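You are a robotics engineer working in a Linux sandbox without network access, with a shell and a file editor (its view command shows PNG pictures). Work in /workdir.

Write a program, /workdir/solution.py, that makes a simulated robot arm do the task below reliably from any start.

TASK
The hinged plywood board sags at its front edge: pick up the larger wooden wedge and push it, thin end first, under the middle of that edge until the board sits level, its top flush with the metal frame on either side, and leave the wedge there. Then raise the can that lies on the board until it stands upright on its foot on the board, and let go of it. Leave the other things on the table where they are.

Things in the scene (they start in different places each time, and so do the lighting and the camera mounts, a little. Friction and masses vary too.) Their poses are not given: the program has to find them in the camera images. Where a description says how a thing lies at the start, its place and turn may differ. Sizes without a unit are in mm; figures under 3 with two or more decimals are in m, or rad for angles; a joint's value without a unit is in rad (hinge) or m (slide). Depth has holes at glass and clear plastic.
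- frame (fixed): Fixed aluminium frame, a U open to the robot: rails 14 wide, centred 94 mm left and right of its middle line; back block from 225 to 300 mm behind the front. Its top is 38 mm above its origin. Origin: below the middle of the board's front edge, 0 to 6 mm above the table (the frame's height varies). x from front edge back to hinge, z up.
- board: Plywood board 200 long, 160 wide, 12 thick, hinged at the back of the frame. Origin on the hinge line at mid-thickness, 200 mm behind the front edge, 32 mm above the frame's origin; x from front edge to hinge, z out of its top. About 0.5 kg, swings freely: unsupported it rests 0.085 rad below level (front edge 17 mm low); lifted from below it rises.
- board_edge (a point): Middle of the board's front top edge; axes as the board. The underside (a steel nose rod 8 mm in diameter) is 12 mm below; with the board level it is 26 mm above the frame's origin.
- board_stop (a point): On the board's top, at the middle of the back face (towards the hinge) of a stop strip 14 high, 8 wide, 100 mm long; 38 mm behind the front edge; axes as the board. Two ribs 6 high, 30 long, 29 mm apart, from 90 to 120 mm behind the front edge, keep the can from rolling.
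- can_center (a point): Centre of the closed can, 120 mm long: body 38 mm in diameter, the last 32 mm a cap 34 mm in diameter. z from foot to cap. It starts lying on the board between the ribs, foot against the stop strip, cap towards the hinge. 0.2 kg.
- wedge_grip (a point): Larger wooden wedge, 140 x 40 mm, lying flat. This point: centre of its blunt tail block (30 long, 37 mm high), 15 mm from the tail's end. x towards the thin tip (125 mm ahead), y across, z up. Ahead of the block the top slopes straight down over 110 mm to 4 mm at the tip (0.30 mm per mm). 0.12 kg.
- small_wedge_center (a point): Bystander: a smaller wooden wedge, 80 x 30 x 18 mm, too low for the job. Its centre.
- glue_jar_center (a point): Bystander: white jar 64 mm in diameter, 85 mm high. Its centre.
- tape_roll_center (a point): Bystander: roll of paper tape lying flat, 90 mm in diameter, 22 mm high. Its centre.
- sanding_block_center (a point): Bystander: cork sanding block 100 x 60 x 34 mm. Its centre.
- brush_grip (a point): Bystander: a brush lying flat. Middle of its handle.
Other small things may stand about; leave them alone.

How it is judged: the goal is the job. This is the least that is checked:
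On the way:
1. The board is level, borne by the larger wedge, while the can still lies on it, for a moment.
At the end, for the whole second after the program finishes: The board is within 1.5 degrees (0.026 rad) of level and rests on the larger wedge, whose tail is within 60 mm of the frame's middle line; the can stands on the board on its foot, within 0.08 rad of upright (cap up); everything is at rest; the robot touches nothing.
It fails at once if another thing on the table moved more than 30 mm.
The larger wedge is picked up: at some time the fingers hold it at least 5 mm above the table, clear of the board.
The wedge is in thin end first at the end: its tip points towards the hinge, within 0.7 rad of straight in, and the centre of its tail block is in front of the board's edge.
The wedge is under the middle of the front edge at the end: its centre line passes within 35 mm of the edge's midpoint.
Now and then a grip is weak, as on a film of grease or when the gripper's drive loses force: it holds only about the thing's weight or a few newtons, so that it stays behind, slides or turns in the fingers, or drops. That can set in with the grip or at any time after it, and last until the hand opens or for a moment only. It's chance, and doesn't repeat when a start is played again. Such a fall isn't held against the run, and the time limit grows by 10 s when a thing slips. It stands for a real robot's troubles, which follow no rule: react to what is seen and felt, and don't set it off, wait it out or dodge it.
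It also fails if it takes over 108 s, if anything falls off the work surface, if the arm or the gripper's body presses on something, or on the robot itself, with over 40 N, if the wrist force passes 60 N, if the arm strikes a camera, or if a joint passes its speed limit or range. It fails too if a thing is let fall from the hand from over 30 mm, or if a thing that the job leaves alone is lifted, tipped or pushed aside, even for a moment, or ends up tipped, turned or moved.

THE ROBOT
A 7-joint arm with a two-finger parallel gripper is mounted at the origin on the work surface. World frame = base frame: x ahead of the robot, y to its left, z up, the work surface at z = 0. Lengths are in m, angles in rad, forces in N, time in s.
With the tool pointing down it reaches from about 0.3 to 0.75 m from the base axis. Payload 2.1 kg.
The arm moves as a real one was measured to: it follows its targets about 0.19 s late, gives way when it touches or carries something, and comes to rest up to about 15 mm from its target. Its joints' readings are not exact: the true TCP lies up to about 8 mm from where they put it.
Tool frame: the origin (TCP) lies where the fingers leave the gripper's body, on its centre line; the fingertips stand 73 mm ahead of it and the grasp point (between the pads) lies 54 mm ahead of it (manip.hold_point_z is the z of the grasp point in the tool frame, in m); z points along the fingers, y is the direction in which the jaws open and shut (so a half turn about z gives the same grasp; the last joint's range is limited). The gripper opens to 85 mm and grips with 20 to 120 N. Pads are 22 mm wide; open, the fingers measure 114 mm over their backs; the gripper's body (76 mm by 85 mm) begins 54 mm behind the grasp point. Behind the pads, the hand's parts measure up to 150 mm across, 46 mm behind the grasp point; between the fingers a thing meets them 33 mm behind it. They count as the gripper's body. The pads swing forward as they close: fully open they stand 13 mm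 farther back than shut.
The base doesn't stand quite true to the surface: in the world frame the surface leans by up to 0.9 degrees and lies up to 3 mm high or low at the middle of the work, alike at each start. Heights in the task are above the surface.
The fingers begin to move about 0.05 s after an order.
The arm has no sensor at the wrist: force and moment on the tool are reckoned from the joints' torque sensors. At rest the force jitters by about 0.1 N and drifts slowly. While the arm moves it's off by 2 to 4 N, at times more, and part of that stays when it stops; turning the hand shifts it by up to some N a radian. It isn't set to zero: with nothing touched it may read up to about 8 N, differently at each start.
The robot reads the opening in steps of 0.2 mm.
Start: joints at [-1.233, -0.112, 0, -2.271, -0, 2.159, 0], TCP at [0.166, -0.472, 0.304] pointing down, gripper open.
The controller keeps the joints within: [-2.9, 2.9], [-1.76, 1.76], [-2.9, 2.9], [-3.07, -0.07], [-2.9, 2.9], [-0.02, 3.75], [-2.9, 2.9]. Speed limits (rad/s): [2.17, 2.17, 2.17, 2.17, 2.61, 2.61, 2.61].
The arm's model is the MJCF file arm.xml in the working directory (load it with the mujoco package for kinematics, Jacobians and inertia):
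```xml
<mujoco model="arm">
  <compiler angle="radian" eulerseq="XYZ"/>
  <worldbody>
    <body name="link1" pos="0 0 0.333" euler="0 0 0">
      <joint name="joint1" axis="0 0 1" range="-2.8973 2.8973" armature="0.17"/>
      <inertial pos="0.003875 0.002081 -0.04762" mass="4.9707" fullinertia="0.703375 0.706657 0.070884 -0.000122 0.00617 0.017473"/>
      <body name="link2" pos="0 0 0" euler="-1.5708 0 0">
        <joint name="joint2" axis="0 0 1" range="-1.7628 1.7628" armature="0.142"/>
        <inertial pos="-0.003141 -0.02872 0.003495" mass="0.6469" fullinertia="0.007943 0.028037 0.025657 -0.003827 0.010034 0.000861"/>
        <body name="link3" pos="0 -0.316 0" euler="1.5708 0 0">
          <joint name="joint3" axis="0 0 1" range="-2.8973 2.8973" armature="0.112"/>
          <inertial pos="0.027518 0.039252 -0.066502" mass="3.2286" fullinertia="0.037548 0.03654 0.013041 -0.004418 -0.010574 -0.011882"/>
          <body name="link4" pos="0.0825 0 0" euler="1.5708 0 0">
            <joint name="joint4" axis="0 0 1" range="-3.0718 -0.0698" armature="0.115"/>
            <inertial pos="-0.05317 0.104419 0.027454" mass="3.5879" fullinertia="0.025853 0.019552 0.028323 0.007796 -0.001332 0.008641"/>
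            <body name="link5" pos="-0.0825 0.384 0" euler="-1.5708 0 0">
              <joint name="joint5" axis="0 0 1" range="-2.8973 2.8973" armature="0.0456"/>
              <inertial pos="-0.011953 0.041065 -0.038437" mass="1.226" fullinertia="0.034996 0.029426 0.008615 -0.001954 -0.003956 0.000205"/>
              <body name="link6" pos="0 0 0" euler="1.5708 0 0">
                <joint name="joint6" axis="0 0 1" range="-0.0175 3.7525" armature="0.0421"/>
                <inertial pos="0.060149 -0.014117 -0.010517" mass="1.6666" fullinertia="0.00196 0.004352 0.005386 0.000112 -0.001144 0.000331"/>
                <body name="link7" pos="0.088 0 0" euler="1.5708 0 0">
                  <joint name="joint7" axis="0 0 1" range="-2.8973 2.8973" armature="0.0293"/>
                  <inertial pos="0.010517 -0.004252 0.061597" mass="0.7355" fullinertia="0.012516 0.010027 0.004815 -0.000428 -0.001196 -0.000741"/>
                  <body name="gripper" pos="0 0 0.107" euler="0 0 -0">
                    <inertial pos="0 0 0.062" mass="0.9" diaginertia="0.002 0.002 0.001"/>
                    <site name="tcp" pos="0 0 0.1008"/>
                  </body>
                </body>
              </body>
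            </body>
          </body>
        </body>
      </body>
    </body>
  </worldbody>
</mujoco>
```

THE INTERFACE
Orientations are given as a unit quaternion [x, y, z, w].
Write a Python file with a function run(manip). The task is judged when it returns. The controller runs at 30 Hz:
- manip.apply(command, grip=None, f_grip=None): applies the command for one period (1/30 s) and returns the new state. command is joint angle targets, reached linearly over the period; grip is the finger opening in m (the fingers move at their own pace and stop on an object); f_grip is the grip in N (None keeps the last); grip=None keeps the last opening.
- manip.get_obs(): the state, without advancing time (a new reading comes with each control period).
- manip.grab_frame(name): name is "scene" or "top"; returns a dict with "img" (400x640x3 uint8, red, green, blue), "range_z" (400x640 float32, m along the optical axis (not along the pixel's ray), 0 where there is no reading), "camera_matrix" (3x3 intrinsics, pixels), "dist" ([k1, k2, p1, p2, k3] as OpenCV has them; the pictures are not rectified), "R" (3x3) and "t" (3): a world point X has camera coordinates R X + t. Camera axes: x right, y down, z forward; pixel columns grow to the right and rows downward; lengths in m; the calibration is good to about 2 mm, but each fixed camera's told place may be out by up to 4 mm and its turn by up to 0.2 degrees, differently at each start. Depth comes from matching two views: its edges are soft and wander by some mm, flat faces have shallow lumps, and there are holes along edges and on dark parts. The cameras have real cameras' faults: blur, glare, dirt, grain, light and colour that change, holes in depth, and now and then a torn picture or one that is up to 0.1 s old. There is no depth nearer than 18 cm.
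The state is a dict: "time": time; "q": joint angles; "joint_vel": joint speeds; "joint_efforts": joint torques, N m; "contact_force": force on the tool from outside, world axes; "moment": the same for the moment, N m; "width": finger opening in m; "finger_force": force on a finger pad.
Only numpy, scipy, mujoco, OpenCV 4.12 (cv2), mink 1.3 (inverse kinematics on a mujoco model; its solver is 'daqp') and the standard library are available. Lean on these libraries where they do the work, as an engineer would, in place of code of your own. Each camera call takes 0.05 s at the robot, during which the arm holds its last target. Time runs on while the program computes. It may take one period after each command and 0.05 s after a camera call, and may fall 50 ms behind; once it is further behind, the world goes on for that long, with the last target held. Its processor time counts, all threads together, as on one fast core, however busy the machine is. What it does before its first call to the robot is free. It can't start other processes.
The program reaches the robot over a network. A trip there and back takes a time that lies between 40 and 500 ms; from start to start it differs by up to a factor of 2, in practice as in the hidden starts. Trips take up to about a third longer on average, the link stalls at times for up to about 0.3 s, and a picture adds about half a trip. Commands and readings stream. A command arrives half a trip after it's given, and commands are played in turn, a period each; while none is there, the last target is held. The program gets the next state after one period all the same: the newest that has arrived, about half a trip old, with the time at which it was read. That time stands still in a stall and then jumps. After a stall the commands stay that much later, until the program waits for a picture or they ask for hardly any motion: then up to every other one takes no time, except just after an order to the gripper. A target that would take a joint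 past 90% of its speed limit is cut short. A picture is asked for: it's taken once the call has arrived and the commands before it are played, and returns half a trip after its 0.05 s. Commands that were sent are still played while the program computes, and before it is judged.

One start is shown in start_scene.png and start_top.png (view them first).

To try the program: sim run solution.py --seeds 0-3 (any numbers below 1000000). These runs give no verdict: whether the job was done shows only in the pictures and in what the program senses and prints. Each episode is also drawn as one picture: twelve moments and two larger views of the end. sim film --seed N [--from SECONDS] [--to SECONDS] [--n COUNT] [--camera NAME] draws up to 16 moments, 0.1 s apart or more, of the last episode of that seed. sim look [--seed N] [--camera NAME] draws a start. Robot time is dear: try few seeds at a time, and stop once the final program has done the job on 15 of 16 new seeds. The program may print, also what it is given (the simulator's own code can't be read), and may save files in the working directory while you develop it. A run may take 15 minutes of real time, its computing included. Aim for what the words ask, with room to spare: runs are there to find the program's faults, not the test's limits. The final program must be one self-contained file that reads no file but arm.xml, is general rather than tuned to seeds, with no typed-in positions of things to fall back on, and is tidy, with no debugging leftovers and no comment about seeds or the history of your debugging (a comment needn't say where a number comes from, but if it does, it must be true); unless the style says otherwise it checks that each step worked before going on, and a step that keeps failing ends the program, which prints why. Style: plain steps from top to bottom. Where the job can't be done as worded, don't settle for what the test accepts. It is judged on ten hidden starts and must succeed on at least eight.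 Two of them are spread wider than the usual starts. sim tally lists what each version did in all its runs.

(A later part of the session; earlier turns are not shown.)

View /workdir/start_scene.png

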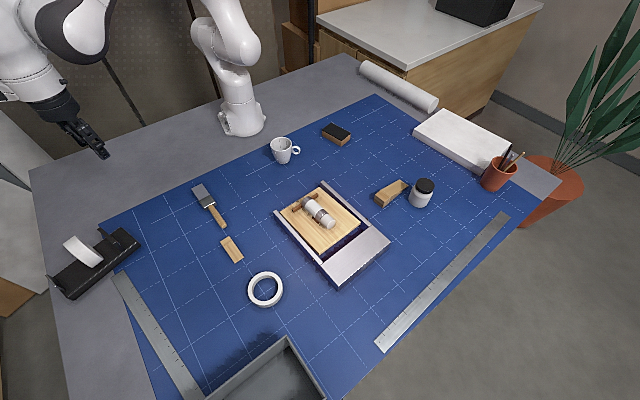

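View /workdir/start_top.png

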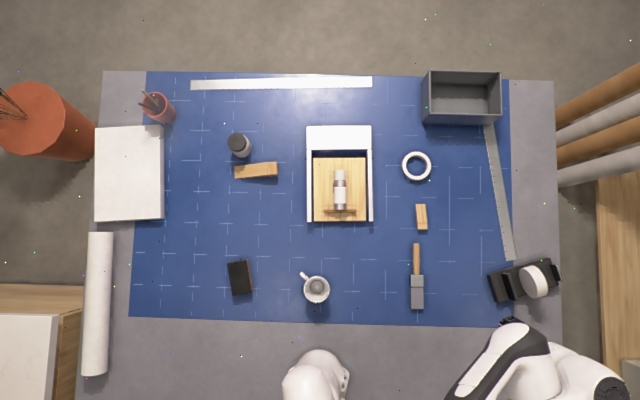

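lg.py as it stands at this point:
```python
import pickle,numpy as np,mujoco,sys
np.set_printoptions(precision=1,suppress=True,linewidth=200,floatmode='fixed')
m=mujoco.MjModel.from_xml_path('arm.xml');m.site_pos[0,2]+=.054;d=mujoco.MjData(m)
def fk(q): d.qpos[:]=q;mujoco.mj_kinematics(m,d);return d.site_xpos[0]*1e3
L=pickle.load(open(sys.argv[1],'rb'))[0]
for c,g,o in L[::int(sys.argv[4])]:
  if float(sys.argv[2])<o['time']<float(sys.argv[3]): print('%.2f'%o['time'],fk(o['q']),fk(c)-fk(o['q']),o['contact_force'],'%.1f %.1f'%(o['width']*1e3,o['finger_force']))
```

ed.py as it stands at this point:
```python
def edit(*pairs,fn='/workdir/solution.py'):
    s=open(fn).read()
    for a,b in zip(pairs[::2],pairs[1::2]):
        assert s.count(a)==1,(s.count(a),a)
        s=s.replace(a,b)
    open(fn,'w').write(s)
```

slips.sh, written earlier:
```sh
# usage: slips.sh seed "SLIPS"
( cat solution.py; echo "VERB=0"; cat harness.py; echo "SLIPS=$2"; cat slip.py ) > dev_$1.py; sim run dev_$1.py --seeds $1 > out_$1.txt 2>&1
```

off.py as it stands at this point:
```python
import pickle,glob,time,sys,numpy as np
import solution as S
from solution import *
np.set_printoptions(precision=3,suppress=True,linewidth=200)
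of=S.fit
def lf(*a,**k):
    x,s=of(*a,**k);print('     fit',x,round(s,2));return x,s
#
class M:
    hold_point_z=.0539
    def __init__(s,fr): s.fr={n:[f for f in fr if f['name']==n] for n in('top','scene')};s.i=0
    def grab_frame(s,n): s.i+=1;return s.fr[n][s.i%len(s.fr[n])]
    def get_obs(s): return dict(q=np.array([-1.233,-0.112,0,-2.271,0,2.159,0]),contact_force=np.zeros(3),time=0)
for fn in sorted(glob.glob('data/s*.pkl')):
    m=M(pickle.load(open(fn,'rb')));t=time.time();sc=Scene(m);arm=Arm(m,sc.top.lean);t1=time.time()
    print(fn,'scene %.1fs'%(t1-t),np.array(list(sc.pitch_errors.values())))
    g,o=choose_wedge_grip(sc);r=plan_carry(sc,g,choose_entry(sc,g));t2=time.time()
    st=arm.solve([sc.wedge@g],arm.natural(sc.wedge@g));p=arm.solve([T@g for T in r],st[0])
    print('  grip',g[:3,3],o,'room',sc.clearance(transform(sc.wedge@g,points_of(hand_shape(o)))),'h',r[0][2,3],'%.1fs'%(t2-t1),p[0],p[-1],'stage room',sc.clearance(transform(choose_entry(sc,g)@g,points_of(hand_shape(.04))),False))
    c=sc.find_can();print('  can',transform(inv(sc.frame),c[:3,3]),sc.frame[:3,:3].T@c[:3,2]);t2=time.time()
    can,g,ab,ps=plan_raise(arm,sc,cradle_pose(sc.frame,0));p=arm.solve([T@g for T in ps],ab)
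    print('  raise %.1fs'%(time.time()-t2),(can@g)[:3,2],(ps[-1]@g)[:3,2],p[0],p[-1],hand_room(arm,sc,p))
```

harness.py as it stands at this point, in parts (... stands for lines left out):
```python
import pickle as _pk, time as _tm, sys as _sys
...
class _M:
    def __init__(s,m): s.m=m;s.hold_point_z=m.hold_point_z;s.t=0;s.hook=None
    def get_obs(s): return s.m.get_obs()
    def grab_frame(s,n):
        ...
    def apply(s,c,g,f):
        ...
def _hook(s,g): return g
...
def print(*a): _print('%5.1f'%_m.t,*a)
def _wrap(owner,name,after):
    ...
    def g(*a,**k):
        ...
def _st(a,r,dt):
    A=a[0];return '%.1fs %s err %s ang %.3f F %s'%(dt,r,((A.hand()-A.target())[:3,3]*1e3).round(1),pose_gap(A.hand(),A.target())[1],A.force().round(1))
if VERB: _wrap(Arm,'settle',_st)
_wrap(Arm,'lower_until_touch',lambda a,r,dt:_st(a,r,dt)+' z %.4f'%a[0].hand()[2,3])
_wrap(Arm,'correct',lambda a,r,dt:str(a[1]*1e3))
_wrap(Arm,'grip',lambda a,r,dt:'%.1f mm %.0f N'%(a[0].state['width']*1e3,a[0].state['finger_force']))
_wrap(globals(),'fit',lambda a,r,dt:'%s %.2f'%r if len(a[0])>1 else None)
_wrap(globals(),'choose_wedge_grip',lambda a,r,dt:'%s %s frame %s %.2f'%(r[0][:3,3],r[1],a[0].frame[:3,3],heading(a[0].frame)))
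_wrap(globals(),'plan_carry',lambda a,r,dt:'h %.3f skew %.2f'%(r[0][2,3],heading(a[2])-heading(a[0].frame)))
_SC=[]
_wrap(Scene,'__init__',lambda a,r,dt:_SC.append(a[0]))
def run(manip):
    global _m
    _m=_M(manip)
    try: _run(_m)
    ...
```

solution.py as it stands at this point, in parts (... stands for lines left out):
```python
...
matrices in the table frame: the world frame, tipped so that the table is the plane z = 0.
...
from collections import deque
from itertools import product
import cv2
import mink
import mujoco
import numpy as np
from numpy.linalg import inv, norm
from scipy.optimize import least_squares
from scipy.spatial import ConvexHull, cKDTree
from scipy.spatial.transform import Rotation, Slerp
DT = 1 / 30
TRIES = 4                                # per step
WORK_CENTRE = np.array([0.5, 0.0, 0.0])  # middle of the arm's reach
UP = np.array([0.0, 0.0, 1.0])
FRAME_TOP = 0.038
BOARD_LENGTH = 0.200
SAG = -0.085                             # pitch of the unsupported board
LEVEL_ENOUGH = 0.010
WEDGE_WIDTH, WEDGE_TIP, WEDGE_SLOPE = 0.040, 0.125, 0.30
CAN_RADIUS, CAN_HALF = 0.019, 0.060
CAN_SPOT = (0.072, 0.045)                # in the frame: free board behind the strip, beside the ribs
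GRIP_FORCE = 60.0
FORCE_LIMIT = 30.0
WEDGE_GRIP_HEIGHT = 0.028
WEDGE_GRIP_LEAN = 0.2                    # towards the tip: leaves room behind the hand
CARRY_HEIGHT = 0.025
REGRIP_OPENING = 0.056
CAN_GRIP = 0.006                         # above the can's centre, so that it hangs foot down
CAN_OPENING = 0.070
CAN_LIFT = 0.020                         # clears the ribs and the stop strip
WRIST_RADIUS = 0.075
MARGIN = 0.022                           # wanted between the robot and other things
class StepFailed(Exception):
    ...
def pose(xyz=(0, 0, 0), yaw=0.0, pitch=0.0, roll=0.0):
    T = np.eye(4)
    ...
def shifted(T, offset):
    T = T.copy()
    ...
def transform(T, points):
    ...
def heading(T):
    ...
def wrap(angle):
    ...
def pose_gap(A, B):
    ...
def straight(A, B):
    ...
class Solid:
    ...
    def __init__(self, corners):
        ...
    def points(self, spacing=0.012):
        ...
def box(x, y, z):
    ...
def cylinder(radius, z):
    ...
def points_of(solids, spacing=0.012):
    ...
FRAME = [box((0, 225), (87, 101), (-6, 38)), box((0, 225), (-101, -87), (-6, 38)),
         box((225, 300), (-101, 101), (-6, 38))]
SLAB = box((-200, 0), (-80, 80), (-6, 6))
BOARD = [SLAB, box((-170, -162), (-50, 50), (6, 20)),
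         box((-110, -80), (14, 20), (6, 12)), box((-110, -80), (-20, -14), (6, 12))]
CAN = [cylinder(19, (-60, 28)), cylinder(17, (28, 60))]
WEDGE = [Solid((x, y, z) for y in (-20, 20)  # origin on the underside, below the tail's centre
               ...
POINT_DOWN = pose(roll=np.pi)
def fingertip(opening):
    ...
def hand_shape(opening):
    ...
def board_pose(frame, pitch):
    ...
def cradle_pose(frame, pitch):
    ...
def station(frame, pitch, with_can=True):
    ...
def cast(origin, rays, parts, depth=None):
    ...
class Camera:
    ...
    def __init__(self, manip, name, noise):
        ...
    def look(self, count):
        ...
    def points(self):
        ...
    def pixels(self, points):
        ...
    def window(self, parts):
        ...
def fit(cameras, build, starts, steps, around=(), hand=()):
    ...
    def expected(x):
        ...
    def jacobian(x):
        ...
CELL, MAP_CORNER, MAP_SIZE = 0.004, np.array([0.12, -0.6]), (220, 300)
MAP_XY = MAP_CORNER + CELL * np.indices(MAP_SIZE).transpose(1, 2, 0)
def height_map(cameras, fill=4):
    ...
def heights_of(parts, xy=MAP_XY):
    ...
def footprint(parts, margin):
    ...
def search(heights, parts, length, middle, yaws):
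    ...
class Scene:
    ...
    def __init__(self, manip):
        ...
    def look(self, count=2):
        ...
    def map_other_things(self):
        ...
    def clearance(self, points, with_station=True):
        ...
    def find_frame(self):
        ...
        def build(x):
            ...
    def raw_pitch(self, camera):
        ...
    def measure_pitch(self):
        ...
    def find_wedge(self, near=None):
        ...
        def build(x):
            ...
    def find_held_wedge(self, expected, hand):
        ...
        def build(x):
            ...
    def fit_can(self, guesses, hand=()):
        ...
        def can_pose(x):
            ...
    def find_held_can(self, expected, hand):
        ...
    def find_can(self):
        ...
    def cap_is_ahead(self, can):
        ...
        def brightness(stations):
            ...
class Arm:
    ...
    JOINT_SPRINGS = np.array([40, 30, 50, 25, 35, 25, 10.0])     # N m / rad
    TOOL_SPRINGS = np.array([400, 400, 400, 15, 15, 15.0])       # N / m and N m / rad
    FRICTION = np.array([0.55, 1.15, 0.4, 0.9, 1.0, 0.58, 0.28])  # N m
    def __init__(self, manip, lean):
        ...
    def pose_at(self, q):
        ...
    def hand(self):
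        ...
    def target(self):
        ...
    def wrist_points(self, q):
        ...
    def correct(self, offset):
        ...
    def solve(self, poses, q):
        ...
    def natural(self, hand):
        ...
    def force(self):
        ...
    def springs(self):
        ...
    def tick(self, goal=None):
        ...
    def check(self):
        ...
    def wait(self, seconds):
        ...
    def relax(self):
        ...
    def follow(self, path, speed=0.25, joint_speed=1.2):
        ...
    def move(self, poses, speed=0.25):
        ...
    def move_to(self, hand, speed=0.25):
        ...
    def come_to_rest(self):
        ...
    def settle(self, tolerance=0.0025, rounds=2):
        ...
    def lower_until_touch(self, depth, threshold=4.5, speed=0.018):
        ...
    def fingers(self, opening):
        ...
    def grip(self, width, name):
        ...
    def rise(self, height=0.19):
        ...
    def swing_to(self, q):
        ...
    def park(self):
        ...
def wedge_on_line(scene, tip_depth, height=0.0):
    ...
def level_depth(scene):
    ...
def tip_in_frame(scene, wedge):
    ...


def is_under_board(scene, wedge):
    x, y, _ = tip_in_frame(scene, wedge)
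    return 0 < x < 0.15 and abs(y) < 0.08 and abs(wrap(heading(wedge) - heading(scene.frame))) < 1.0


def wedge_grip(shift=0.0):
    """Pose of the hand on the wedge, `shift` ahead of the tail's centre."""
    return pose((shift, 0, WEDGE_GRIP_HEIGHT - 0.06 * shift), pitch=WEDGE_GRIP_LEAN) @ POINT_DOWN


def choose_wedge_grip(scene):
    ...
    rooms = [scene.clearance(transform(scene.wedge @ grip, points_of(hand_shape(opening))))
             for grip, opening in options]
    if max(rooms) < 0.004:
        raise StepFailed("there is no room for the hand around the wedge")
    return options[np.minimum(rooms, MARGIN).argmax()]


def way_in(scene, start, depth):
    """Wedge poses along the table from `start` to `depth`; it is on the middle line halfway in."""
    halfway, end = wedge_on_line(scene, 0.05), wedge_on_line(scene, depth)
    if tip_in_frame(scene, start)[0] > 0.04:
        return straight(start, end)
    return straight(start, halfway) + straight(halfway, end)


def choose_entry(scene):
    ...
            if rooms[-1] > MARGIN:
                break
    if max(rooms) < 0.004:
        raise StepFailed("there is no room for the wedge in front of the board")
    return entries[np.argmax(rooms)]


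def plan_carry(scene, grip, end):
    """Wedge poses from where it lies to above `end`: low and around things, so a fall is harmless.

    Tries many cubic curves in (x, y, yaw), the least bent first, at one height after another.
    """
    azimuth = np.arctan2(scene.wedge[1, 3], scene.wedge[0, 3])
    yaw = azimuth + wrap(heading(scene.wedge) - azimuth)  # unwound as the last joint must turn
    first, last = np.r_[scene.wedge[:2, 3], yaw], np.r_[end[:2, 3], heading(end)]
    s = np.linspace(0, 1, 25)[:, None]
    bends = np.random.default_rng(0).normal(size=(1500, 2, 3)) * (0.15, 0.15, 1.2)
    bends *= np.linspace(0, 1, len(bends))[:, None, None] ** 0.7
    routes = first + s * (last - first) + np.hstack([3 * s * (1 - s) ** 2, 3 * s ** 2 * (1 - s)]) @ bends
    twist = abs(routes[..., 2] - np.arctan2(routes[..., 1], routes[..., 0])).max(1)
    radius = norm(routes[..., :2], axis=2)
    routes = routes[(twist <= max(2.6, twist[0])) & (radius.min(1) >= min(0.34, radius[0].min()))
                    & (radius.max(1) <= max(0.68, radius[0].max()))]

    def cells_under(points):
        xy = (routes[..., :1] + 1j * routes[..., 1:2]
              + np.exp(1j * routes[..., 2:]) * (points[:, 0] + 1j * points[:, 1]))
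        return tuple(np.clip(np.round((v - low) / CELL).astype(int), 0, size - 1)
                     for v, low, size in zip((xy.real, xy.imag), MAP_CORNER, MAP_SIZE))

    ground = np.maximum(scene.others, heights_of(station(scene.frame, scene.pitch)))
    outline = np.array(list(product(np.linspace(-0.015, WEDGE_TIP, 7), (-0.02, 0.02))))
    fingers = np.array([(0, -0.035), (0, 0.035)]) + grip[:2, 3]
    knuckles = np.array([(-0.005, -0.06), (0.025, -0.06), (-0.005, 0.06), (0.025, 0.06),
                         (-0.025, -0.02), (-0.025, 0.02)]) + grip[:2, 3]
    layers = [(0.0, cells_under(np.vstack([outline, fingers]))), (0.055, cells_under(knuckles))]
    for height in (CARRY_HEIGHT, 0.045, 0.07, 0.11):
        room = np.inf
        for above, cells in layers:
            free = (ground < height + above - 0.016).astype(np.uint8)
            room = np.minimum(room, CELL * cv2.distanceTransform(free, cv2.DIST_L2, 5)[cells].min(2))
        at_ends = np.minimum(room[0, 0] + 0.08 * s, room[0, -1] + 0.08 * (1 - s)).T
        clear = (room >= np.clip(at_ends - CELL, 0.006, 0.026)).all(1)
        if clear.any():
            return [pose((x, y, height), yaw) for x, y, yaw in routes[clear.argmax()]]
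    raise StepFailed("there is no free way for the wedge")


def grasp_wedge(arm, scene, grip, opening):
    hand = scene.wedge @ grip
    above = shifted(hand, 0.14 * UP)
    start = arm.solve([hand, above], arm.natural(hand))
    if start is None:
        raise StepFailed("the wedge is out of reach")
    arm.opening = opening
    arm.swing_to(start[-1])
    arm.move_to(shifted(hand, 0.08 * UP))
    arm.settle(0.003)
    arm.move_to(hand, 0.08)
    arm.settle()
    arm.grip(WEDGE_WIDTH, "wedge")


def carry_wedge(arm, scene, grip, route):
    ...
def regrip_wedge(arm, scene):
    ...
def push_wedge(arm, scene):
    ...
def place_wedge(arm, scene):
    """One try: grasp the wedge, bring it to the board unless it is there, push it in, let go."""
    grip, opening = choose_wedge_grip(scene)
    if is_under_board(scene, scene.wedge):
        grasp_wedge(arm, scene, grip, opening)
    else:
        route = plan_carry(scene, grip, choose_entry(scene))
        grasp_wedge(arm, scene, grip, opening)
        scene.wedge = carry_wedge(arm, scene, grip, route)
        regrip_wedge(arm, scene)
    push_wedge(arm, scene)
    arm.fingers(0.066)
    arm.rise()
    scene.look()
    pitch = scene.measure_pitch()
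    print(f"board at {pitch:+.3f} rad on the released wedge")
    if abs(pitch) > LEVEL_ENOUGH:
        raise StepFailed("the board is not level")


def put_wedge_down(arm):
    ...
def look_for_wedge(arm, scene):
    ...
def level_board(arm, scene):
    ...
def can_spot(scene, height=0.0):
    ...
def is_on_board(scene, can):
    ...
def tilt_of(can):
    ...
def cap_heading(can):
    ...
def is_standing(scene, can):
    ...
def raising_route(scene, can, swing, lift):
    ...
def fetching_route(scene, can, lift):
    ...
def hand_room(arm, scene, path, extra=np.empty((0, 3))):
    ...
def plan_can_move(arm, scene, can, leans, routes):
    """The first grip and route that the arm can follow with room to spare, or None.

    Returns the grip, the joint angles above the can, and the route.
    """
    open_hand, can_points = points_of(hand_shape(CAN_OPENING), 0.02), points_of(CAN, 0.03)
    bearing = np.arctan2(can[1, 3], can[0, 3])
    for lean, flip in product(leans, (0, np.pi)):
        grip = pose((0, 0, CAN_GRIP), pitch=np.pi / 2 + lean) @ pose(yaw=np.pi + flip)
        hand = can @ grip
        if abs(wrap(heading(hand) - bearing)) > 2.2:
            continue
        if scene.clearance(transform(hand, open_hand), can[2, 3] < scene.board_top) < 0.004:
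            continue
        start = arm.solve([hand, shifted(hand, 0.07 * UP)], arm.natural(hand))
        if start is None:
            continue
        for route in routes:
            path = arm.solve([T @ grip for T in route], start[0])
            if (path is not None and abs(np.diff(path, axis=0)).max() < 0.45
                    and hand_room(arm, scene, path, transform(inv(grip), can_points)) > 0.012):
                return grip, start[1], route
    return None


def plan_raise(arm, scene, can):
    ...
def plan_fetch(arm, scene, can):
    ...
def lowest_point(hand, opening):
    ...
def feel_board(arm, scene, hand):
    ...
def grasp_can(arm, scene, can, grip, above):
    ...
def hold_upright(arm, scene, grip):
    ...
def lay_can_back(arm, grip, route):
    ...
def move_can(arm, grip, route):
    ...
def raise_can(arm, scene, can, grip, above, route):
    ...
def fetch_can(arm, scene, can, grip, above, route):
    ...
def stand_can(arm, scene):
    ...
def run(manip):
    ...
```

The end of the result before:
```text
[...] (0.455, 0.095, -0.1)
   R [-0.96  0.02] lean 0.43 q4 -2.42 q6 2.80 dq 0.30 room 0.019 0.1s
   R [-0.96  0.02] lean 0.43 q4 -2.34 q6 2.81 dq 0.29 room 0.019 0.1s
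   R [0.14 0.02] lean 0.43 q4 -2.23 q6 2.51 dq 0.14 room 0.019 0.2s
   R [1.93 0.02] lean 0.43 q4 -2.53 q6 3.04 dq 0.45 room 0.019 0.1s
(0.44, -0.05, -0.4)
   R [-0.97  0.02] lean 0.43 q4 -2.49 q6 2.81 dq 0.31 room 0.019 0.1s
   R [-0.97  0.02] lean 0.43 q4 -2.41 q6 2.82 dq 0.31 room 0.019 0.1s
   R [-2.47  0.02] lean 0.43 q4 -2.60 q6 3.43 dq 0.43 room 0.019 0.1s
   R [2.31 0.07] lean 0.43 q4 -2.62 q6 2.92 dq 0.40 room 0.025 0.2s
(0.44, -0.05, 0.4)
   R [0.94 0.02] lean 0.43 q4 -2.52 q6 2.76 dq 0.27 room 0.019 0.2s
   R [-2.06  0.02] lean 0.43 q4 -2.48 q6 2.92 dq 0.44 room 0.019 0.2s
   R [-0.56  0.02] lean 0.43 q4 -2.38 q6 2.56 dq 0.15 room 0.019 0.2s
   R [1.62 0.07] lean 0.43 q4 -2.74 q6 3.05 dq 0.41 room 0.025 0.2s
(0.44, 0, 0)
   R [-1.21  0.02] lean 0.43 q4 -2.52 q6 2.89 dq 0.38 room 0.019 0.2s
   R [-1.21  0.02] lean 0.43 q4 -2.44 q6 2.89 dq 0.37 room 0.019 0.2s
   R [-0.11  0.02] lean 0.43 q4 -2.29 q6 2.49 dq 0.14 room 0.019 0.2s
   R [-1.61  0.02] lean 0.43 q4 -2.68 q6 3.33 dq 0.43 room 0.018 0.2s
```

```bash
cd /workdir; sed -i 's/max() < 0.45$/max() < 0.55/' solution.py; grep -n "< 0.55" solution.py
bash slips.sh 17 "[(3,3.4,4.1,.06)]" & bash slips.sh 18 "[(3,4.0,4.7,.06)]" & bash slips.sh 19 "[(3,4.9,5.6,.06)]" & bash slips.sh 14 "[(3,4.4,5.1,.06)]" ; wait; cat out_{14,17,18,19}.txt | grep -v -E "grip 3|board at|correct|fit|lower_|choose"
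```

```text
467:        if support < 0.55:
1044:            if (path is not None and abs(np.diff(path, axis=0)).max() < 0.55
seed 14: ran (54.37 s, 0.81 s of it while the program computed)
  peaks (forces smoothed over 0.04 s; joint_speed as a share of its limit): {'wrist_N': 8.34, 'joint_speed': 0.65}
  printed:
      0.0     plan_carry h 0.025 skew 0.00
     43.5 *** forced slip 3 4.4
     45.9 can: the thing slipped out of the fingers
     49.5     find_can [0.225 0.281 0.015] axis [0.906 0.423 0.   ]
     49.5 stopped: the hand cannot get at the can where it lies
     49.5 final pitch [np.float64(-0.0024), np.float64(-0.0005)]
     49.5 data/r18435740.pkl
seed 14 drawn, picture: /workdir/pics/film_31_14.png
1 run
seed 17: ran (65.09 s, 0.76 s of it while the program computed)
  peaks (forces smoothed over 0.04 s; joint_speed as a share of its limit): {'wrist_N': 8.33, 'joint_speed': 0.65}
  printed:
      0.0     plan_carry h 0.025 skew 0.00
     37.9 *** forced slip 3 3.4
     40.0 can: the thing slipped out of the fingers
     42.9     find_can [ 0.128 -0.009  0.059] axis [ 0.858 -0.506 -0.085]
     55.2 can held 0.047 rad from upright, 4 mm from its place
     61.2 done: the can stands, the board is at -0.000 rad
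     61.2 final pitch [np.float64(-0.0017), np.float64(-0.001)]
     61.2 data/r18497323.pkl
seed 17 drawn, picture: /workdir/pics/film_34_17.png
1 run
seed 18: ran (72.36 s, 0.86 s of it while the program computed)
  peaks (forces smoothed over 0.04 s; joint_speed as a share of its limit): {'wrist_N': 10.01, 'joint_speed': 0.66}
  printed:
      0.0     plan_carry h 0.045 skew 0.00
     42.8 *** forced slip 3 4.0
     45.0 can: the thing slipped out of the fingers
     47.7     find_can [0.244 0.085 0.057] axis [ 0.771 -0.637  0.011]
     59.9 can held 0.047 rad from upright, 8 mm from its place
     62.3 can held 0.041 rad from upright, 2 mm from its place
     68.4 done: the can stands, the board is at -0.002 rad
     68.4 final pitch [np.float64(-0.0018), np.float64(-0.0002)]
     68.4 data/r18523581.pkl
seed 18 drawn, picture: /workdir/pics/film_33_18.png
1 run
seed 19: ran (82.29 s, 0.88 s of it while the program computed)
  peaks (forces smoothed over 0.04 s; joint_speed as a share of its limit): {'wrist_N': 9.51, 'joint_speed': 0.65}
  printed:
      0.0     plan_carry h 0.025 skew 0.00
     10.9 wedge: the thing slipped out of the fingers
     15.3     plan_carry h 0.025 skew 0.00
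     39.9 *** forced slip 3 4.9
     41.3 wedge: the hand ran into something
     73.4 can held 0.009 rad from upright, 4 mm from its place
     78.7 done: the can stands, the board is at -0.001 rad
     78.7 final pitch [np.float64(-0.0012), np.float64(-0.0014)]
     78.7 data/r18662475.pkl
seed 19 drawn, picture: /workdir/pics/film_32_19.png
1 run
```

```bash
cd /workdir; python lg.py data/r18662475.pkl 39.5 41.3 1; wc solution.py; grep -E "^(def|class) " solution.py | cut -d'(' -f1 | sort | uniq -d; sim film --seed 14 --from 43.8 --to 45.4 --n 16; cat out_19.txt
```

```text
39.88 [502.8 -13.6  28.6] [12.3 -0.2 -5.2] [-5.2 -1.4  4.6] 39.1 61.0
39.91 [502.8 -13.6  28.6] [12.5 -0.0 -4.9] [-5.1 -1.4  4.7] 39.1 61.0
39.94 [502.8 -13.6  28.6] [12.6  0.3 -4.4] [-5.1 -1.4  4.6] 39.1 61.0
39.98 [502.8 -13.6  28.6] [13.6  0.4 -4.0] [-5.2 -1.4  4.7] 39.1 61.0
40.00 [502.8 -13.6  28.6] [15.1  0.1 -3.8] [-5.1 -1.5  4.6] 39.1 61.0
40.04 [502.8 -13.6  28.6] [16.8 -0.2 -3.6] [-5.2 -1.4  4.6] 39.1 61.0
40.08 [502.8 -13.6  28.6] [18.7 -0.6 -3.5] [-5.2 -1.4  4.6] 39.1 61.0
40.12 [502.8 -13.6  28.6] [20.4 -1.0 -3.3] [-3.7 -1.7  1.0] 40.6 0.0
40.16 [503.8 -13.7  28.3] [20.9 -1.2 -3.0] [-2.1 -1.6  1.9] 46.2 0.0
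40.17 [504.3 -13.8  28.3] [21.6 -1.5 -3.0] [-2.2 -1.8  1.8] 48.6 0.0
40.21 [505.2 -13.9  28.3] [21.4 -1.6 -2.9] [-2.3 -1.8  1.5] 53.7 0.0
40.25 [506.8 -14.1  28.3] [20.1 -1.4 -2.9] [-1.6 -1.5  1.3] 59.1 0.0
40.29 [508.7 -14.5  28.5] [18.1 -1.0 -3.0] [-1.9 -1.8  1.7] 60.0 0.0
40.32 [510.0 -14.8  28.6] [16.8 -0.7 -3.1] [-1.7 -1.5  1.8] 60.0 0.0
40.33 [510.9 -15.0  28.7] [15.9 -0.5 -3.2] [-1.5 -1.4  2.0] 60.0 0.0
40.33 [510.9 -15.0  28.7] [15.9 -0.5 -3.2] [-1.5 -1.4  2.0] 60.0 0.0
40.42 [515.5 -16.2  29.0] [11.3  0.7 -3.5] [-0.5 -1.1  1.2] 60.0 0.0
40.45 [517.2 -16.7  29.1] [ 9.6  1.2 -3.6] [-0.6 -1.3  1.3] 60.0 0.0
40.47 [518.0 -16.9  29.2] [ 8.8  1.5 -3.7] [ 0.1 -0.6  1.7] 60.0 0.0
40.50 [519.5 -17.5  29.2] [ 7.3  2.0 -3.7] [-0.6 -1.6  1.6] 60.0 0.0
40.56 [521.5 -18.3  29.2] [ 5.2  2.8 -3.7] [-1.6 -2.7  1.9] 60.0 0.0
40.58 [522.2 -18.6  29.1] [ 4.6  3.1 -3.6] [-1.5 -2.6  1.6] 60.0 0.0
40.62 [522.9 -18.9  28.9] [ 3.9  3.4 -3.4] [-1.6 -3.1  1.7] 60.0 0.0
40.63 [523.1 -19.1  28.8] [ 3.7  3.6 -3.3] [-1.9 -2.6  1.6] 60.0 0.0
40.69 [523.7 -19.4  28.5] [ 3.1  3.9 -3.0] [-2.3 -2.6  2.0] 60.0 0.0
40.71 [523.8 -19.4  28.3] [ 3.0  3.9 -2.8] [-2.0 -2.5  2.0] 59.5 0.0
40.74 [524.0 -19.4  28.1] [ 2.8  4.0 -2.6] [-2.4 -2.6  1.8] 55.4 0.0
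40.79 [524.0 -19.4  27.9] [ 2.8  3.9 -2.4] [-2.3 -2.5  1.6] 48.1 0.0
40.82 [524.1 -19.3  27.7] [-2.0  5.2 -1.3] [-2.2 -2.7  1.5] 44.3 0.0
40.85 [524.1 -19.2  27.6] [-4.9  5.9 -0.7] [-4.6 -0.3 35.9] 39.5 28.8
40.89 [524.5 -18.7  28.4] [-2.1  2.9  0.5] [-0.7 -2.4 -1.1] 39.1 61.4
40.92 [524.3 -18.6  28.0] [1.2 1.0 2.2] [-1.0 -2.1  1.6] 39.1 61.9
40.96 [524.3 -18.5  28.0] [1.4 0.5 2.8] [-1.6 -1.9  2.6] 39.1 62.0
40.96 [524.3 -18.5  28.0] [1.6 0.2 3.1] [-1.6 -1.9  2.6] 39.1 62.0
40.98 [524.3 -18.5  28.0] [ 1.6 -0.0  3.3] [-1.7 -1.9  3.0] 39.1 62.0
41.05 [524.3 -18.5  28.0] [ 1.7 -0.1  3.4] [-1.7 -2.1  3.2] 39.1 62.0
41.08 [524.3 -18.5  28.0] [ 1.7 -0.2  3.5] [-1.6 -2.2  3.1] 39.1 62.0
41.12 [524.3 -18.5  28.0] [ 1.8 -0.3  3.6] [-1.1 -2.3  2.8] 39.1 62.0
41.15 [524.3 -18.5  28.0] [ 1.8 -0.3  3.6] [-1.0 -2.5  2.8] 39.1 62.0
41.19 [524.3 -18.5  28.0] [ 1.8 -0.3  3.6] [-1.1 -2.6  2.7] 39.1 62.0
41.23 [524.3 -18.5  28.0] [ 1.8 -0.3  3.6] [-1.0 -2.4  2.7] 39.1 62.0
41.25 [524.3 -18.5  28.0] [ 1.8 -0.3  3.6] [-0.9 -2.5  2.7] 39.1 62.0
41.27 [524.3 -18.5  28.0] [ 1.8 -0.3  3.6] [-1.0 -2.5  2.7] 39.1 62.0
 1218  6206 53311 solution.py
picture: /workdir/pics/part_4_14.png
seed 19: ran (82.29 s, 0.88 s of it while the program computed)
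  peaks (forces smoothed over 0.04 s; joint_speed as a share of its limit): {'wrist_N': 9.51, 'joint_speed': 0.65}
  printed:
      0.0     fit [0.554 0.396 2.82 ] 0.90
      0.0     choose_wedge_grip [0.033 0.    0.026] 0.075 frame [ 0.548 -0.017  0.001] -0.25
      0.0     plan_carry h 0.025 skew 0.00
     10.0     grip 39.1 mm 62 N
     10.9 wedge: the thing slipped out of the fingers
     15.3     fit [0.555 0.393 2.789] 0.89
     15.3     choose_wedge_grip [0.033 0.    0.026] 0.075 frame [ 0.548 -0.017  0.001] -0.25
     15.3     plan_carry h 0.025 skew 0.00
     24.2     grip 38.9 mm 62 N
     29.7     fit [-0.015  0.007  0.001 -0.007] 0.95
     29.7     correct [-7.952  9.387 -0.033]
     32.9     lower_until_touch 1.2s True err [ 3.3  0.5 -0.2] ang 0.010 F [-2.   1.  -0.4] z 0.0258
     35.4     grip 39.1 mm 61 N
     38.8 board at -0.024 rad with the wedge 70 mm in
     39.9 *** forced slip 3 4.9
     41.3 wedge: the hand ran into something
     45.3     fit [ 0.492 -0.004 -0.237] 0.86
     45.3     choose_wedge_grip [0.    0.    0.028] 0.075 frame [ 0.548 -0.017  0.001] -0.25
     52.8     grip 39.3 mm 61 N
     53.7 board at -0.024 rad with the wedge 70 mm in
     55.9 board at -0.000 rad with the wedge 87 mm in
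     58.5 board at -0.002 rad on the released wedge
     58.5     fit [ 0.001  0.     0.002  0.011 -0.009] 0.93
     65.3     lower_until_touch 1.5s True err [ 0.1 -0.   0.2] ang 0.000 F [0.3 0.4 0.3] z 0.0572
     65.3     correct [-0.    -0.    -3.653]
     67.4     grip 36.1 mm 60 N
     73.4     fit [ 0.    -0.004 -0.002 -0.006 -0.003] 0.87
     73.4 can held 0.009 rad from upright, 4 mm from its place
     76.2     lower_until_touch 2.8s True err [ 1.3 -0.1  0. ] ang 0.003 F [-1.4  1.4 -0.7] z 0.1125
     78.7     fit [ 0.001 -0.005  0.001  0.036 -0.   ] 0.86
     78.7 done: the can stands, the board is at -0.001 rad
     78.7 final pitch [np.float64(-0.0012), np.float64(-0.0014)]
     78.7 data/r18662475.pkl
seed 19 drawn, picture: /workdir/pics/film_32_19.png
1 run
```

View /workdir/pics/part_4_14.png

```bash
cd /workdir; python lg.py data/r18662475.pkl 9.3 11.2 2; sed -n 480,720p solution.py
```

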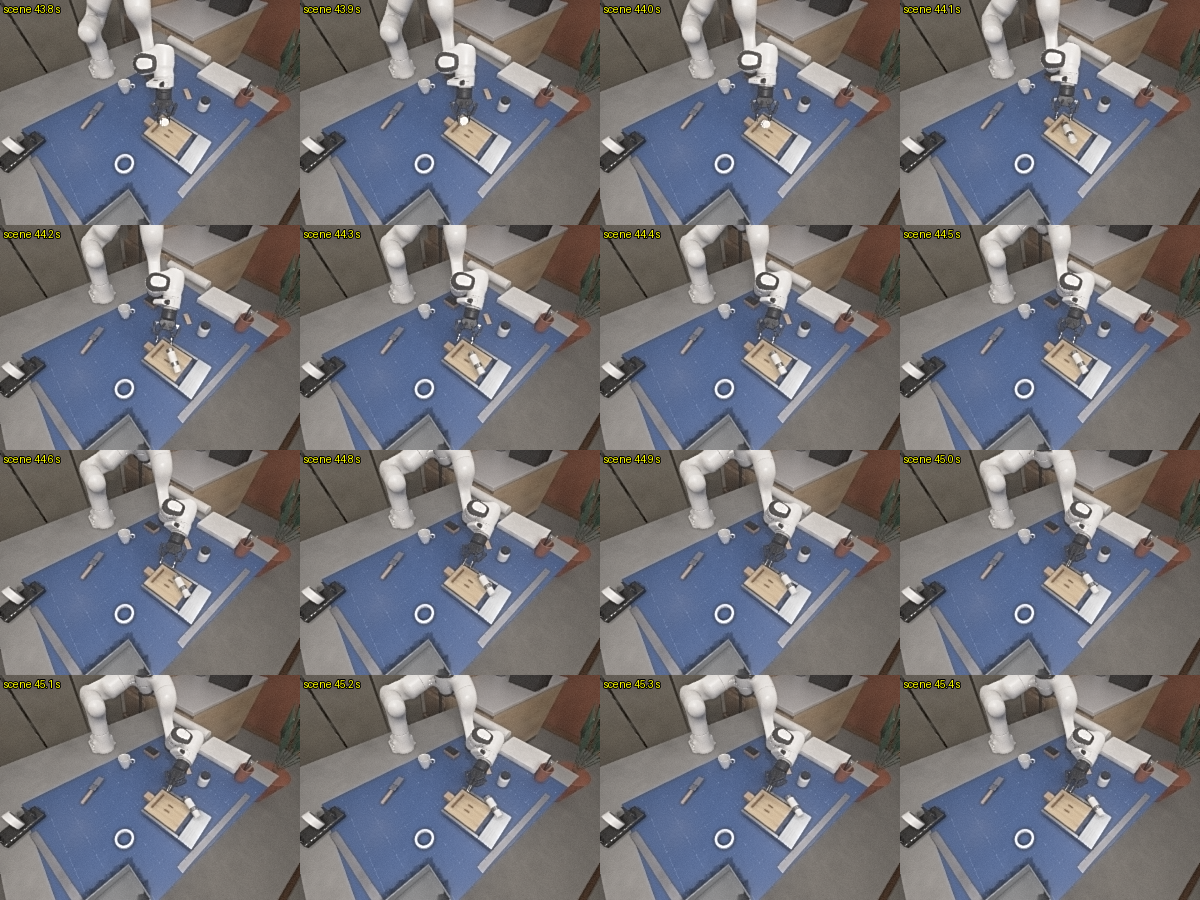

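```text
9.33 [523.5 406.5  27.9] [ 7.1  4.5 -0.1] [-2.1 -3.3  2.0] 75.0 0.0
9.42 [523.8 406.8  28.2] [ 6.8  4.2 -0.4] [-1.6 -3.2  1.7] 75.0 0.0
9.47 [524.0 406.9  28.4] [ 6.7  4.1 -0.5] [-1.6 -3.2  1.7] 75.0 0.0
9.53 [524.1 407.0  28.5] [ 6.6  4.0 -0.7] [-1.8 -3.0  1.5] 75.0 0.0
9.61 [524.1 407.1  28.6] [ 6.5  3.9 -0.7] [-1.9 -2.8  2.0] 75.0 0.0
9.67 [524.2 407.1  28.6] [ 6.5  3.9 -0.8] [-1.8 -2.7  1.7] 72.6 0.0
9.74 [524.2 407.1  28.6] [ 6.5  3.9 -0.8] [-1.8 -2.9  1.8] 62.1 0.0
9.81 [524.2 407.1  28.6] [ 6.5  3.9 -0.8] [-1.9 -2.8  1.9] 52.4 0.0
9.88 [524.3 407.1  28.6] [ 6.4  3.9 -0.8] [-2.1 -3.3  2.7] 40.8 0.5
9.93 [525.1 407.9  29.7] [ 5.5  3.2 -1.9] [-0.1 -3.2  0.8] 39.1 61.7
10.02 [525.2 407.9  29.4] [ 5.4  3.1 -1.6] [-0.0 -3.8  0.3] 39.1 61.7
10.08 [525.1 407.8  28.9] [3.5 1.3 5.6] [-0.4 -3.9  3.3] 39.1 62.3
10.14 [525.2 407.9  29.0] [-0.9 -2.2 13.7] [-0.0 -3.5  1.3] 39.1 61.9
10.20 [525.1 407.8  28.8] [-4.5 -4.4 21.2] [ 0.4 -3.4  1.2] 39.8 10.8
10.28 [525.1 407.8  28.8] [-6.4 -4.6 27.6] [ 0.2 -3.6  0.6] 39.8 7.9
10.32 [525.1 407.8  28.8] [-7.6 -4.2 32.1] [-0.1 -3.8  0.4] 39.8 7.8
10.42 [525.3 408.0  29.3] [-8.3 -4.1 33.2] [ 0.0 -3.7 -1.1] 39.8 7.6
10.47 [525.6 408.1  30.8] [-8.8 -4.1 31.7] [-0.1 -2.9 -0.9] 39.8 7.3
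10.54 [525.9 408.0  34.6] [-9.2 -3.9 27.9] [ 0.3 -2.4 -0.4] 39.8 6.5
10.61 [526.5 407.9  40.2] [-9.9 -3.8 22.3] [-0.5 -2.6 -0.4] 39.8 5.4
10.68 [527.2 407.9  46.6] [-10.6  -3.9  15.9] [-0.6 -1.9  1.0] 39.8 5.7
10.74 [527.7 407.8  52.2] [-11.0  -3.8  10.3] [-1.5 -2.1 -0.1] 39.6 7.6
10.82 [527.7 407.6  56.2] [-11.0  -3.6   6.3] [-2.3 -0.6  1.5] 37.4 0.9
10.87 [527.6 407.7  57.9] [-11.0  -3.7   4.6] [-1.4 -1.5  0.1] 29.4 0.0
10.93 [527.3 407.4  58.7] [-10.9  -3.6   2.6] [-1.6 -1.5  0.3] 18.7 0.0
10.98 [526.9 407.1  58.7] [-10.9  -3.6   1.5] [-1.7 -1.9  0.4] 10.7 0.0
11.07 [526.3 406.5  57.9] [-10.3  -3.0   1.9] [-0.5 -2.5  0.6] 0.2 0.0
11.15 [525.8 406.1  57.4] [-10.0  -2.7   2.2] [-0.9 -2.6  1.1] 3.6 0.2
        known = station(self.frame, self.pitch, with_can=False) + [(self.wedge, WEDGE)]
        ground = cv2.dilate(np.maximum(heights_of(known), self.others), np.ones((3, 3)))
        heights = height_map(self.cameras)
        new = cv2.morphologyEx((heights - ground > 0.016).astype(np.uint8), cv2.MORPH_OPEN,
                               np.ones((3, 3)))
        count, labels, stats, _ = cv2.connectedComponentsWithStats(new)
        blobs = sorted(range(1, count), key=lambda k: -stats[k, cv2.CC_STAT_AREA])
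        for blob in (labels == k for k in blobs[:3]):
            centre = MAP_XY[blob].mean(0)
            top = np.percentile(heights[blob], 80)
            along = np.linalg.eigh(np.cov(MAP_XY[blob].T))[1][:, 1]
            if top - np.median(ground[blob]) > 0.08:
                guess = pose((*centre, np.median(ground[blob]) + CAN_HALF))
            else:
                guess = pose((*centre, top - CAN_RADIUS), np.arctan2(along[1], along[0]), np.pi / 2)
            try:
                can = self.fit_can([guess @ pose((0, 0, s)) for s in (0, -0.015, 0.015)])
                if can[2, 2] < 0.7 and not self.cap_is_ahead(can):
                    can = self.fit_can([can @ pose(pitch=np.pi)])
                return can
            except StepFailed:
                continue
        raise StepFailed("the can is not to be seen")

    def cap_is_ahead(self, can):
        """Whether a lying can's z axis points to its cap: bare metal is darker than cap and label."""
        across = np.cross(UP, can[:3, 2])
        grey = cv2.cvtColor(self.top.image, cv2.COLOR_RGB2GRAY).astype(np.float32)

        def brightness(stations):
            points = np.array([can[:3, 3] + z * can[:3, 2] + CAN_RADIUS * (np.cos(a) * UP + np.sin(a) * across)
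                               for z in stations for a in np.linspace(-0.7, 0.7, 7)])
            uv = self.top.pixels(points).astype(np.float32)
            return cv2.remap(grey, uv[None], None, cv2.INTER_LINEAR).mean()

        metal = np.array([-0.054, -0.050, -0.046, 0.014, 0.018, 0.022])
        return brightness(metal) < brightness(-metal)


# ---------------------------------------------------------------- moving

class Arm:
    """Kinematics and motion. The arm acts like springs to its target, against joint friction."""

    JOINT_SPRINGS = np.array([40, 30, 50, 25, 35, 25, 10.0])     # N m / rad
    TOOL_SPRINGS = np.array([400, 400, 400, 15, 15, 15.0])       # N / m and N m / rad
    FRICTION = np.array([0.55, 1.15, 0.4, 0.9, 1.0, 0.58, 0.28])  # N m

    def __init__(self, manip, lean):
        self.manip = manip
        self.model = mujoco.MjModel.from_xml_path("arm.xml")
        self.model.site("tcp").pos[2] += manip.hold_point_z
        self.base = self.model.body("link1")
        self.base.pos = lean.apply(self.base.pos - WORK_CENTRE) + WORK_CENTRE
        self.base.quat = lean.as_quat(scalar_first=True)
        self.safe_range = self.model.jnt_range + (0.04, -0.04)
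        self.model.jnt_range += (0.12, -0.12)
        self.model.jnt_range[3, 1] = -0.55  # keeps the elbow bent
        self.config = mink.Configuration(self.model)
        self.reach = mink.FrameTask("tcp", "site", position_cost=1.0, orientation_cost=0.3)
        self.posture = mink.PostureTask(self.model, cost=0.003)
        self.limits = [mink.ConfigurationLimit(self.model)]

        self.state = manip.get_obs()
        self.home = np.array(self.state["q"])
        self.goal = self.home.copy()
        self.slide = np.zeros(7)  # which way each joint is being pushed through its friction
        self.trim = np.zeros(7)   # torque that makes up for what the model misses here
        self.lead = np.zeros(7)
        self.free_force = np.array(self.state["contact_force"])
        self.opening, self.holding, self.height_known = 0.085, False, False

    def pose_at(self, q):
        self.config.update(q)
        return self.config.get_transform_frame_to_world("tcp", "site").as_matrix()

    def hand(self):
        return self.pose_at(self.state["q"])

    def target(self):
        return self.pose_at(self.goal)

    def wrist_points(self, q):
        """Centres of the wrist's and the elbow's joints."""
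        self.config.update(q)
        return self.config.data.xpos[[4, 6, 7]].copy()

    def correct(self, offset):
        """Take note that the hand really is `offset` away from where the joints put it."""
        self.base.pos += offset

    def solve(self, poses, q):
        """Joint angles for a row of hand poses, starting near q; None if one is out of reach."""
        path = []
        self.config.update(np.clip(q, *self.model.jnt_range.T))
        for T in poses:
            self.reach.set_target(mink.SE3.from_matrix(T))
            for _ in range(40):
                self.posture.set_target(self.config.q)
                step = mink.solve_ik(self.config, [self.reach, self.posture], 1.0, "daqp",
                                     limits=self.limits)
                self.config.integrate_inplace(step / max(1.0, abs(step).max() / 0.3), 1.0)
                if norm(self.reach.compute_error(self.config)) < 2e-4:
                    break
            else:
                return None
            path.append(self.config.q.copy())
        return np.array(path)

    def natural(self, hand):
        """A first guess at the joint angles for a hand pose that points roughly down."""
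        azimuth = np.arctan2(hand[1, 3], hand[0, 3])
        return np.array([azimuth, 0.3, 0, -2.0, 0, 2.3, wrap(azimuth - heading(hand))])

    def force(self):
        return np.array(self.state["contact_force"]) - self.free_force

    def springs(self):
        """The controller's joint stiffness matrix at the goal, and the torques that bear 1 N."""
        self.config.update(self.goal)
        data, jacobian = self.config.data, np.zeros((6, 7))
        mujoco.mj_jacBody(self.model, data, jacobian[:3], jacobian[3:], self.model.body("gripper").id)
        return np.diag(self.JOINT_SPRINGS) + jacobian.T * self.TOOL_SPRINGS @ jacobian, jacobian[2]

    def tick(self, goal=None):
        """Run one control period, with a target that leads the goal enough to overcome friction."""
        if goal is not None:
            self.slide = np.clip(self.slide + (goal - self.goal) / 0.002, -1, 1)
            self.trim *= np.exp(-norm(goal - self.goal) / 0.3)
            self.goal = goal
        stiffness, bearing = self.springs()
        torque = self.FRICTION * self.slide + self.trim + bearing * (2.5 if self.holding else 1.0)
        self.lead += 0.4 * (np.linalg.solve(stiffness, torque) - self.lead)
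        command = np.clip(self.goal + self.lead, *self.safe_range.T)
        self.state = self.manip.apply(command, self.opening, GRIP_FORCE)

    def check(self):
        if norm(self.force()) > FORCE_LIMIT:
            self.relax()
            raise StepFailed("the hand ran into something")
        if self.holding and self.state["width"] < 0.025:
            self.holding = False
            raise StepFailed("the thing slipped out of the fingers")

    def wait(self, seconds):
        for _ in range(round(seconds / DT)):
            self.tick()

    def relax(self):
        """Stop pressing: make the place where the arm is its goal."""
        start, end = self.goal, np.array(self.state["q"])
        self.slide[:], self.trim[:] = 0, 0
        for self.goal in np.linspace(start, end, 3 + int(abs(end - start).max() / 0.03))[1:]:
            self.tick()
        self.wait(0.4)

    def follow(self, path, speed=0.25, joint_speed=1.2):
        """Run smoothly through joint angles, within peak speeds of the hand and of the joints."""
        path = np.vstack([self.goal, path])
        places = np.array([self.pose_at(q)[:3, 3] for q in path])
        spans = np.maximum(norm(np.diff(places, axis=0), axis=1) / speed,
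                           abs(np.diff(path, axis=0)).max(1) / joint_speed)
        times = np.r_[0, np.cumsum(spans + 1e-6)]
        count = int(max(0.4, np.pi / 2 * times[-1]) / DT)
        for t in times[-1] * (1 - np.cos(np.linspace(0, np.pi, count + 1)[1:])) / 2:
            self.tick(np.array([np.interp(t, times, joint) for joint in path.T]))
            self.check()

    def move(self, poses, speed=0.25):
        path = self.solve(poses, self.goal)
        if path is None:
            raise StepFailed("the arm cannot reach a pose it needs")
        self.follow(path, speed)

    def move_to(self, hand, speed=0.25):
        self.move(straight(self.target(), hand), speed)

    def come_to_rest(self):
        """Wait for the commands on their way to take effect and the arm to stop."""
        start = self.state["time"]
        for _ in range(45):
            self.tick()
            self.check()
            if self.state["time"] > start + 0.5 and abs(np.array(self.state["joint_vel"])).max() < 0.02:
                return

    def settle(self, tolerance=0.0025, rounds=2):
        """Come to rest, and nudge the joints until the hand is on its goal."""
        self.come_to_rest()
        for _ in range(rounds):
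            distance, angle = pose_gap(self.hand(), self.target())
            if distance < tolerance and angle < 8 * tolerance:
                return
            error = self.goal - self.state["q"]
            self.slide = np.clip(self.slide + error / 0.004, -1, 1)
            self.trim = np.clip(self.trim + 0.8 * self.springs()[0] @ error, -3, 3)
            self.come_to_rest()

    def lower_until_touch(self, depth, threshold=4.5, speed=0.018):
        """Go down slowly, at most by `depth`; tell whether the hand met something."""
        start, rest = self.target(), self.force()[2]
        path = self.solve([shifted(start, -depth * UP)], self.goal)
        if path is None:
            raise StepFailed("the arm cannot reach down")
        count, first, touched = int(depth / speed / DT) + 1, self.goal, False
        for n in range(1, count + 20):
            self.tick(first + min(1.0, n / count) * (path[0] - first))
            self.check()
            on_pads = self.opening > 0 and self.state["finger_force"] > 1.0
            if on_pads or self.force()[2] - rest > threshold:
                touched = True
                break
        self.relax()
        return touched

    def fingers(self, opening):
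        """Move the fingers and wait until they have stopped."""
        self.opening, self.holding = opening, False
        self.wait(0.4)
        widths = deque(maxlen=4)
        for _ in range(60):
            before = self.state["time"]
            self.tick()
            if self.state["time"] > before:
                widths.append(self.state["width"])
            arrived = abs(self.state["width"] - opening) < 0.003 or (
                opening == 0 and self.state["finger_force"] > 0)
            if arrived and len(widths) == 4 and np.ptp(widths) < 0.0005:
                return

    def grip(self, width, name):
        """Close on a thing, and check that it has the right width and is pressed firmly."""
        self.fingers(0.0)
        if abs(self.state["width"] - width) > 0.007:
            raise StepFailed(f"the fingers closed to {1000 * self.state['width']:.0f} mm, not on the {name}")
        if self.state["finger_force"] < GRIP_FORCE / 4:
            raise StepFailed(f"the grip on the {name} is weak")
        self.holding = True

    def rise(self, height=0.19):
        """Lift the hand straight up, clear of everything on the table."""
```

```bash
cd /workdir; python - <<'E'
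from ed import edit
s=open('solution.py').read()
def between(a,b,new):
    global s
    i=s.index(a);j=s.index(b) if b else len(s);s=s[:i]+new+s[j:]
between('def wedge_grip(','def way_in(','''def wedge_grip(shift=0.0, lean=WEDGE_GRIP_LEAN):
    """Pose of the hand on the wedge, `shift` ahead of the tail's centre."""
    return pose((shift, 0, WEDGE_GRIP_HEIGHT - 0.06 * shift), pitch=lean) @ POINT_DOWN


def choose_wedge_grip(arm, scene):
    """Grip, opening and joint angles above the wedge; near its centre of mass if there is room."""
    if is_under_board(scene, scene.wedge):
        grips = [wedge_grip()]
    else:
        grips = [wedge_grip(shift, lean) for lean in (WEDGE_GRIP_LEAN, 0.0, -0.15)
                 for shift in (0.033, 0.015, 0.0, 0.055)]
    options = list(product((0.075, 0.066, 0.058), grips))
    shapes = {opening: points_of(hand_shape(opening)) for opening, _ in options[::len(grips)]}
    rooms = np.minimum(MARGIN, [scene.clearance(transform(scene.wedge @ grip, shapes[opening]))
                                for opening, grip in options])
    for k in np.argsort(-rooms, kind="stable")[:(rooms > 0.004).sum()]:
        opening, grip = options[k]
        hand = scene.wedge @ grip
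        path = arm.solve([hand, shifted(hand, 0.14 * UP)], arm.natural(hand))
        if path is not None and path[:, 3].max() < -0.75:
            return grip, opening, path[-1]
    raise StepFailed("the hand cannot get at the wedge")


''')
open('solution.py','w').write(s)
edit('def plan_carry(scene, grip, end):','def plan_carry(scene, grip, above, end):',
'''    azimuth = np.arctan2(scene.wedge[1, 3], scene.wedge[0, 3])
    yaw = azimuth + wrap(heading(scene.wedge) - azimuth)  # unwound as the last joint must turn
''','''    wound = above[0] + above[2] - above[6]  # the wedge must turn the way that unwinds the last joint
    yaw = wound + wrap(heading(scene.wedge) - wound)
''','''def grasp_wedge(arm, scene, grip, opening):
    hand = scene.wedge @ grip
    above = shifted(hand, 0.14 * UP)
    start = arm.solve([hand, above], arm.natural(hand))
    if start is None:
        raise StepFailed("the wedge is out of reach")
    arm.opening = opening
    arm.swing_to(start[-1])
''','''def grasp_wedge(arm, scene, grip, opening, above):
    hand = scene.wedge @ grip
    arm.opening = opening
    arm.swing_to(above)
''','''    grip, opening = choose_wedge_grip(scene)
    if is_under_board(scene, scene.wedge):
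        grasp_wedge(arm, scene, grip, opening)
    else:
        route = plan_carry(scene, grip, choose_entry(scene))
        grasp_wedge(arm, scene, grip, opening)
''','''    grip, opening, above = choose_wedge_grip(arm, scene)
    if is_under_board(scene, scene.wedge):
        grasp_wedge(arm, scene, grip, opening, above)
    else:
        route = plan_carry(scene, grip, above, choose_entry(scene))
        grasp_wedge(arm, scene, grip, opening, above)
''','''        self.free_force = np.array(self.state["contact_force"])
''','''        self.free_force = np.array(self.state["contact_force"])
        self.forces = deque([self.free_force], maxlen=3)
''','''        return np.array(self.state["contact_force"]) - self.free_force
''','''        """Force on the hand, without the reading's offset and its single spikes."""
        return np.median(self.forces, axis=0) - self.free_force
''','''self.opening, GRIP_FORCE)
''','''self.opening, GRIP_FORCE)
        self.forces.append(self.state["contact_force"])
''')
E
sed -i 's/a\[0\].frame\[:3,3\],heading(a\[0\].frame)))/a[1].frame[:3,3],heading(a[1].frame)))/; s/heading(a\[2\])-heading/heading(a[3])-heading/' harness.py
cat > t5.py <<'E'
exec(open('off.py').read().split('for fn in')[0])
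rng=np.random.default_rng(int(sys.argv[1]));n=0;from collections import Counter;C=Counter()
for fn in sorted(glob.glob('data/s*.pkl'))[int(sys.argv[1])::4]:
  m=M(pickle.load(open(fn,'rb')));sc=Scene(m);arm=Arm(m,sc.top.lean);e=choose_entry(sc)
  for i in range(150):
    sc.wedge=pose((rng.uniform(.36,.66),rng.choice([-1,1])*rng.uniform(.15,.5),0),rng.uniform(-np.pi,np.pi))@pose((-.055,0,0))
    if sc.clearance(transform(sc.wedge,points_of(WEDGE)))<.025 or norm(sc.wedge[:2,3])>.76 or norm(sc.wedge[:2,3])<.36: continue
    try:
        t=time.time();g,o,ab=choose_wedge_grip(arm,sc);r=plan_carry(sc,g,ab,e)
        p=arm.solve(straight(arm.pose_at(ab),sc.wedge@g)+[T@g for T in r]+[e@g]+[T@wedge_grip() for T in [e]+way_in(sc,e,.09)],ab)
        if p is None: raise StepFailed('IK')
        room=min(sc.clearance(transform(T@g,points_of(hand_shape(.04)))) for T in r)
        dq=abs(np.diff(p,axis=0)).max()
        if dq>.5 or room<.012 or abs(p[:,2]).max()>1.2: print('dq',dq,room,abs(p[:,2]).max(),sc.wedge[:2,3],heading(sc.wedge))
        C['ok h%.3f'%r[0][2,3]]+=1
    except StepFailed as ex: C[str(ex)]+=1;print(ex,sc.wedge[:2,3],round(heading(sc.wedge),2),ab)
print(C)
E
for i in 0 1 2 3; do OMP_NUM_THREADS=1 python t5.py $i > o$i.txt 2>&1 & done; wait; cat o?.txt
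```

```text
dq 0.30869474189715596 0.05473364766036829 1.8859320331587994 [0.448 0.199] -2.6997197704546965
dq 0.1264768852509599 0.035306285717113 1.2081611120906979 [ 0.537 -0.215] 2.7254504417521392
dq 0.16819818007696918 0.05151351149373042 1.3114955619076498 [ 0.525 -0.178] 2.9167272012002288
Counter({'ok h0.025': 61, 'ok h0.045': 24, 'ok h0.070': 5})
Counter({'ok h0.025': 88, 'ok h0.045': 34, 'ok h0.070': 3})
dq 0.1643919073221256 0.08354471253178049 1.2407570693264598 [0.52  0.218] -2.8610390980266995
Counter({'ok h0.025': 87, 'ok h0.045': 21})
dq 0.5266433257501788 0.0399662853974191 0.2802000638396351 [0.597 0.209] 0.28263452321447113
the hand cannot get at the wedge [0.605 0.203] -0.12 [ 0.456 -0.044  0.012 -2.393  0.075  2.154  0.226]
dq 0.9464633696073521 0.039823940089756454 0.23238498474990132 [0.614 0.399] -2.0145744350212285
Counter({'ok h0.025': 65, 'ok h0.070': 29, 'ok h0.045': 27, 'the hand cannot get at the wedge': 1})
```

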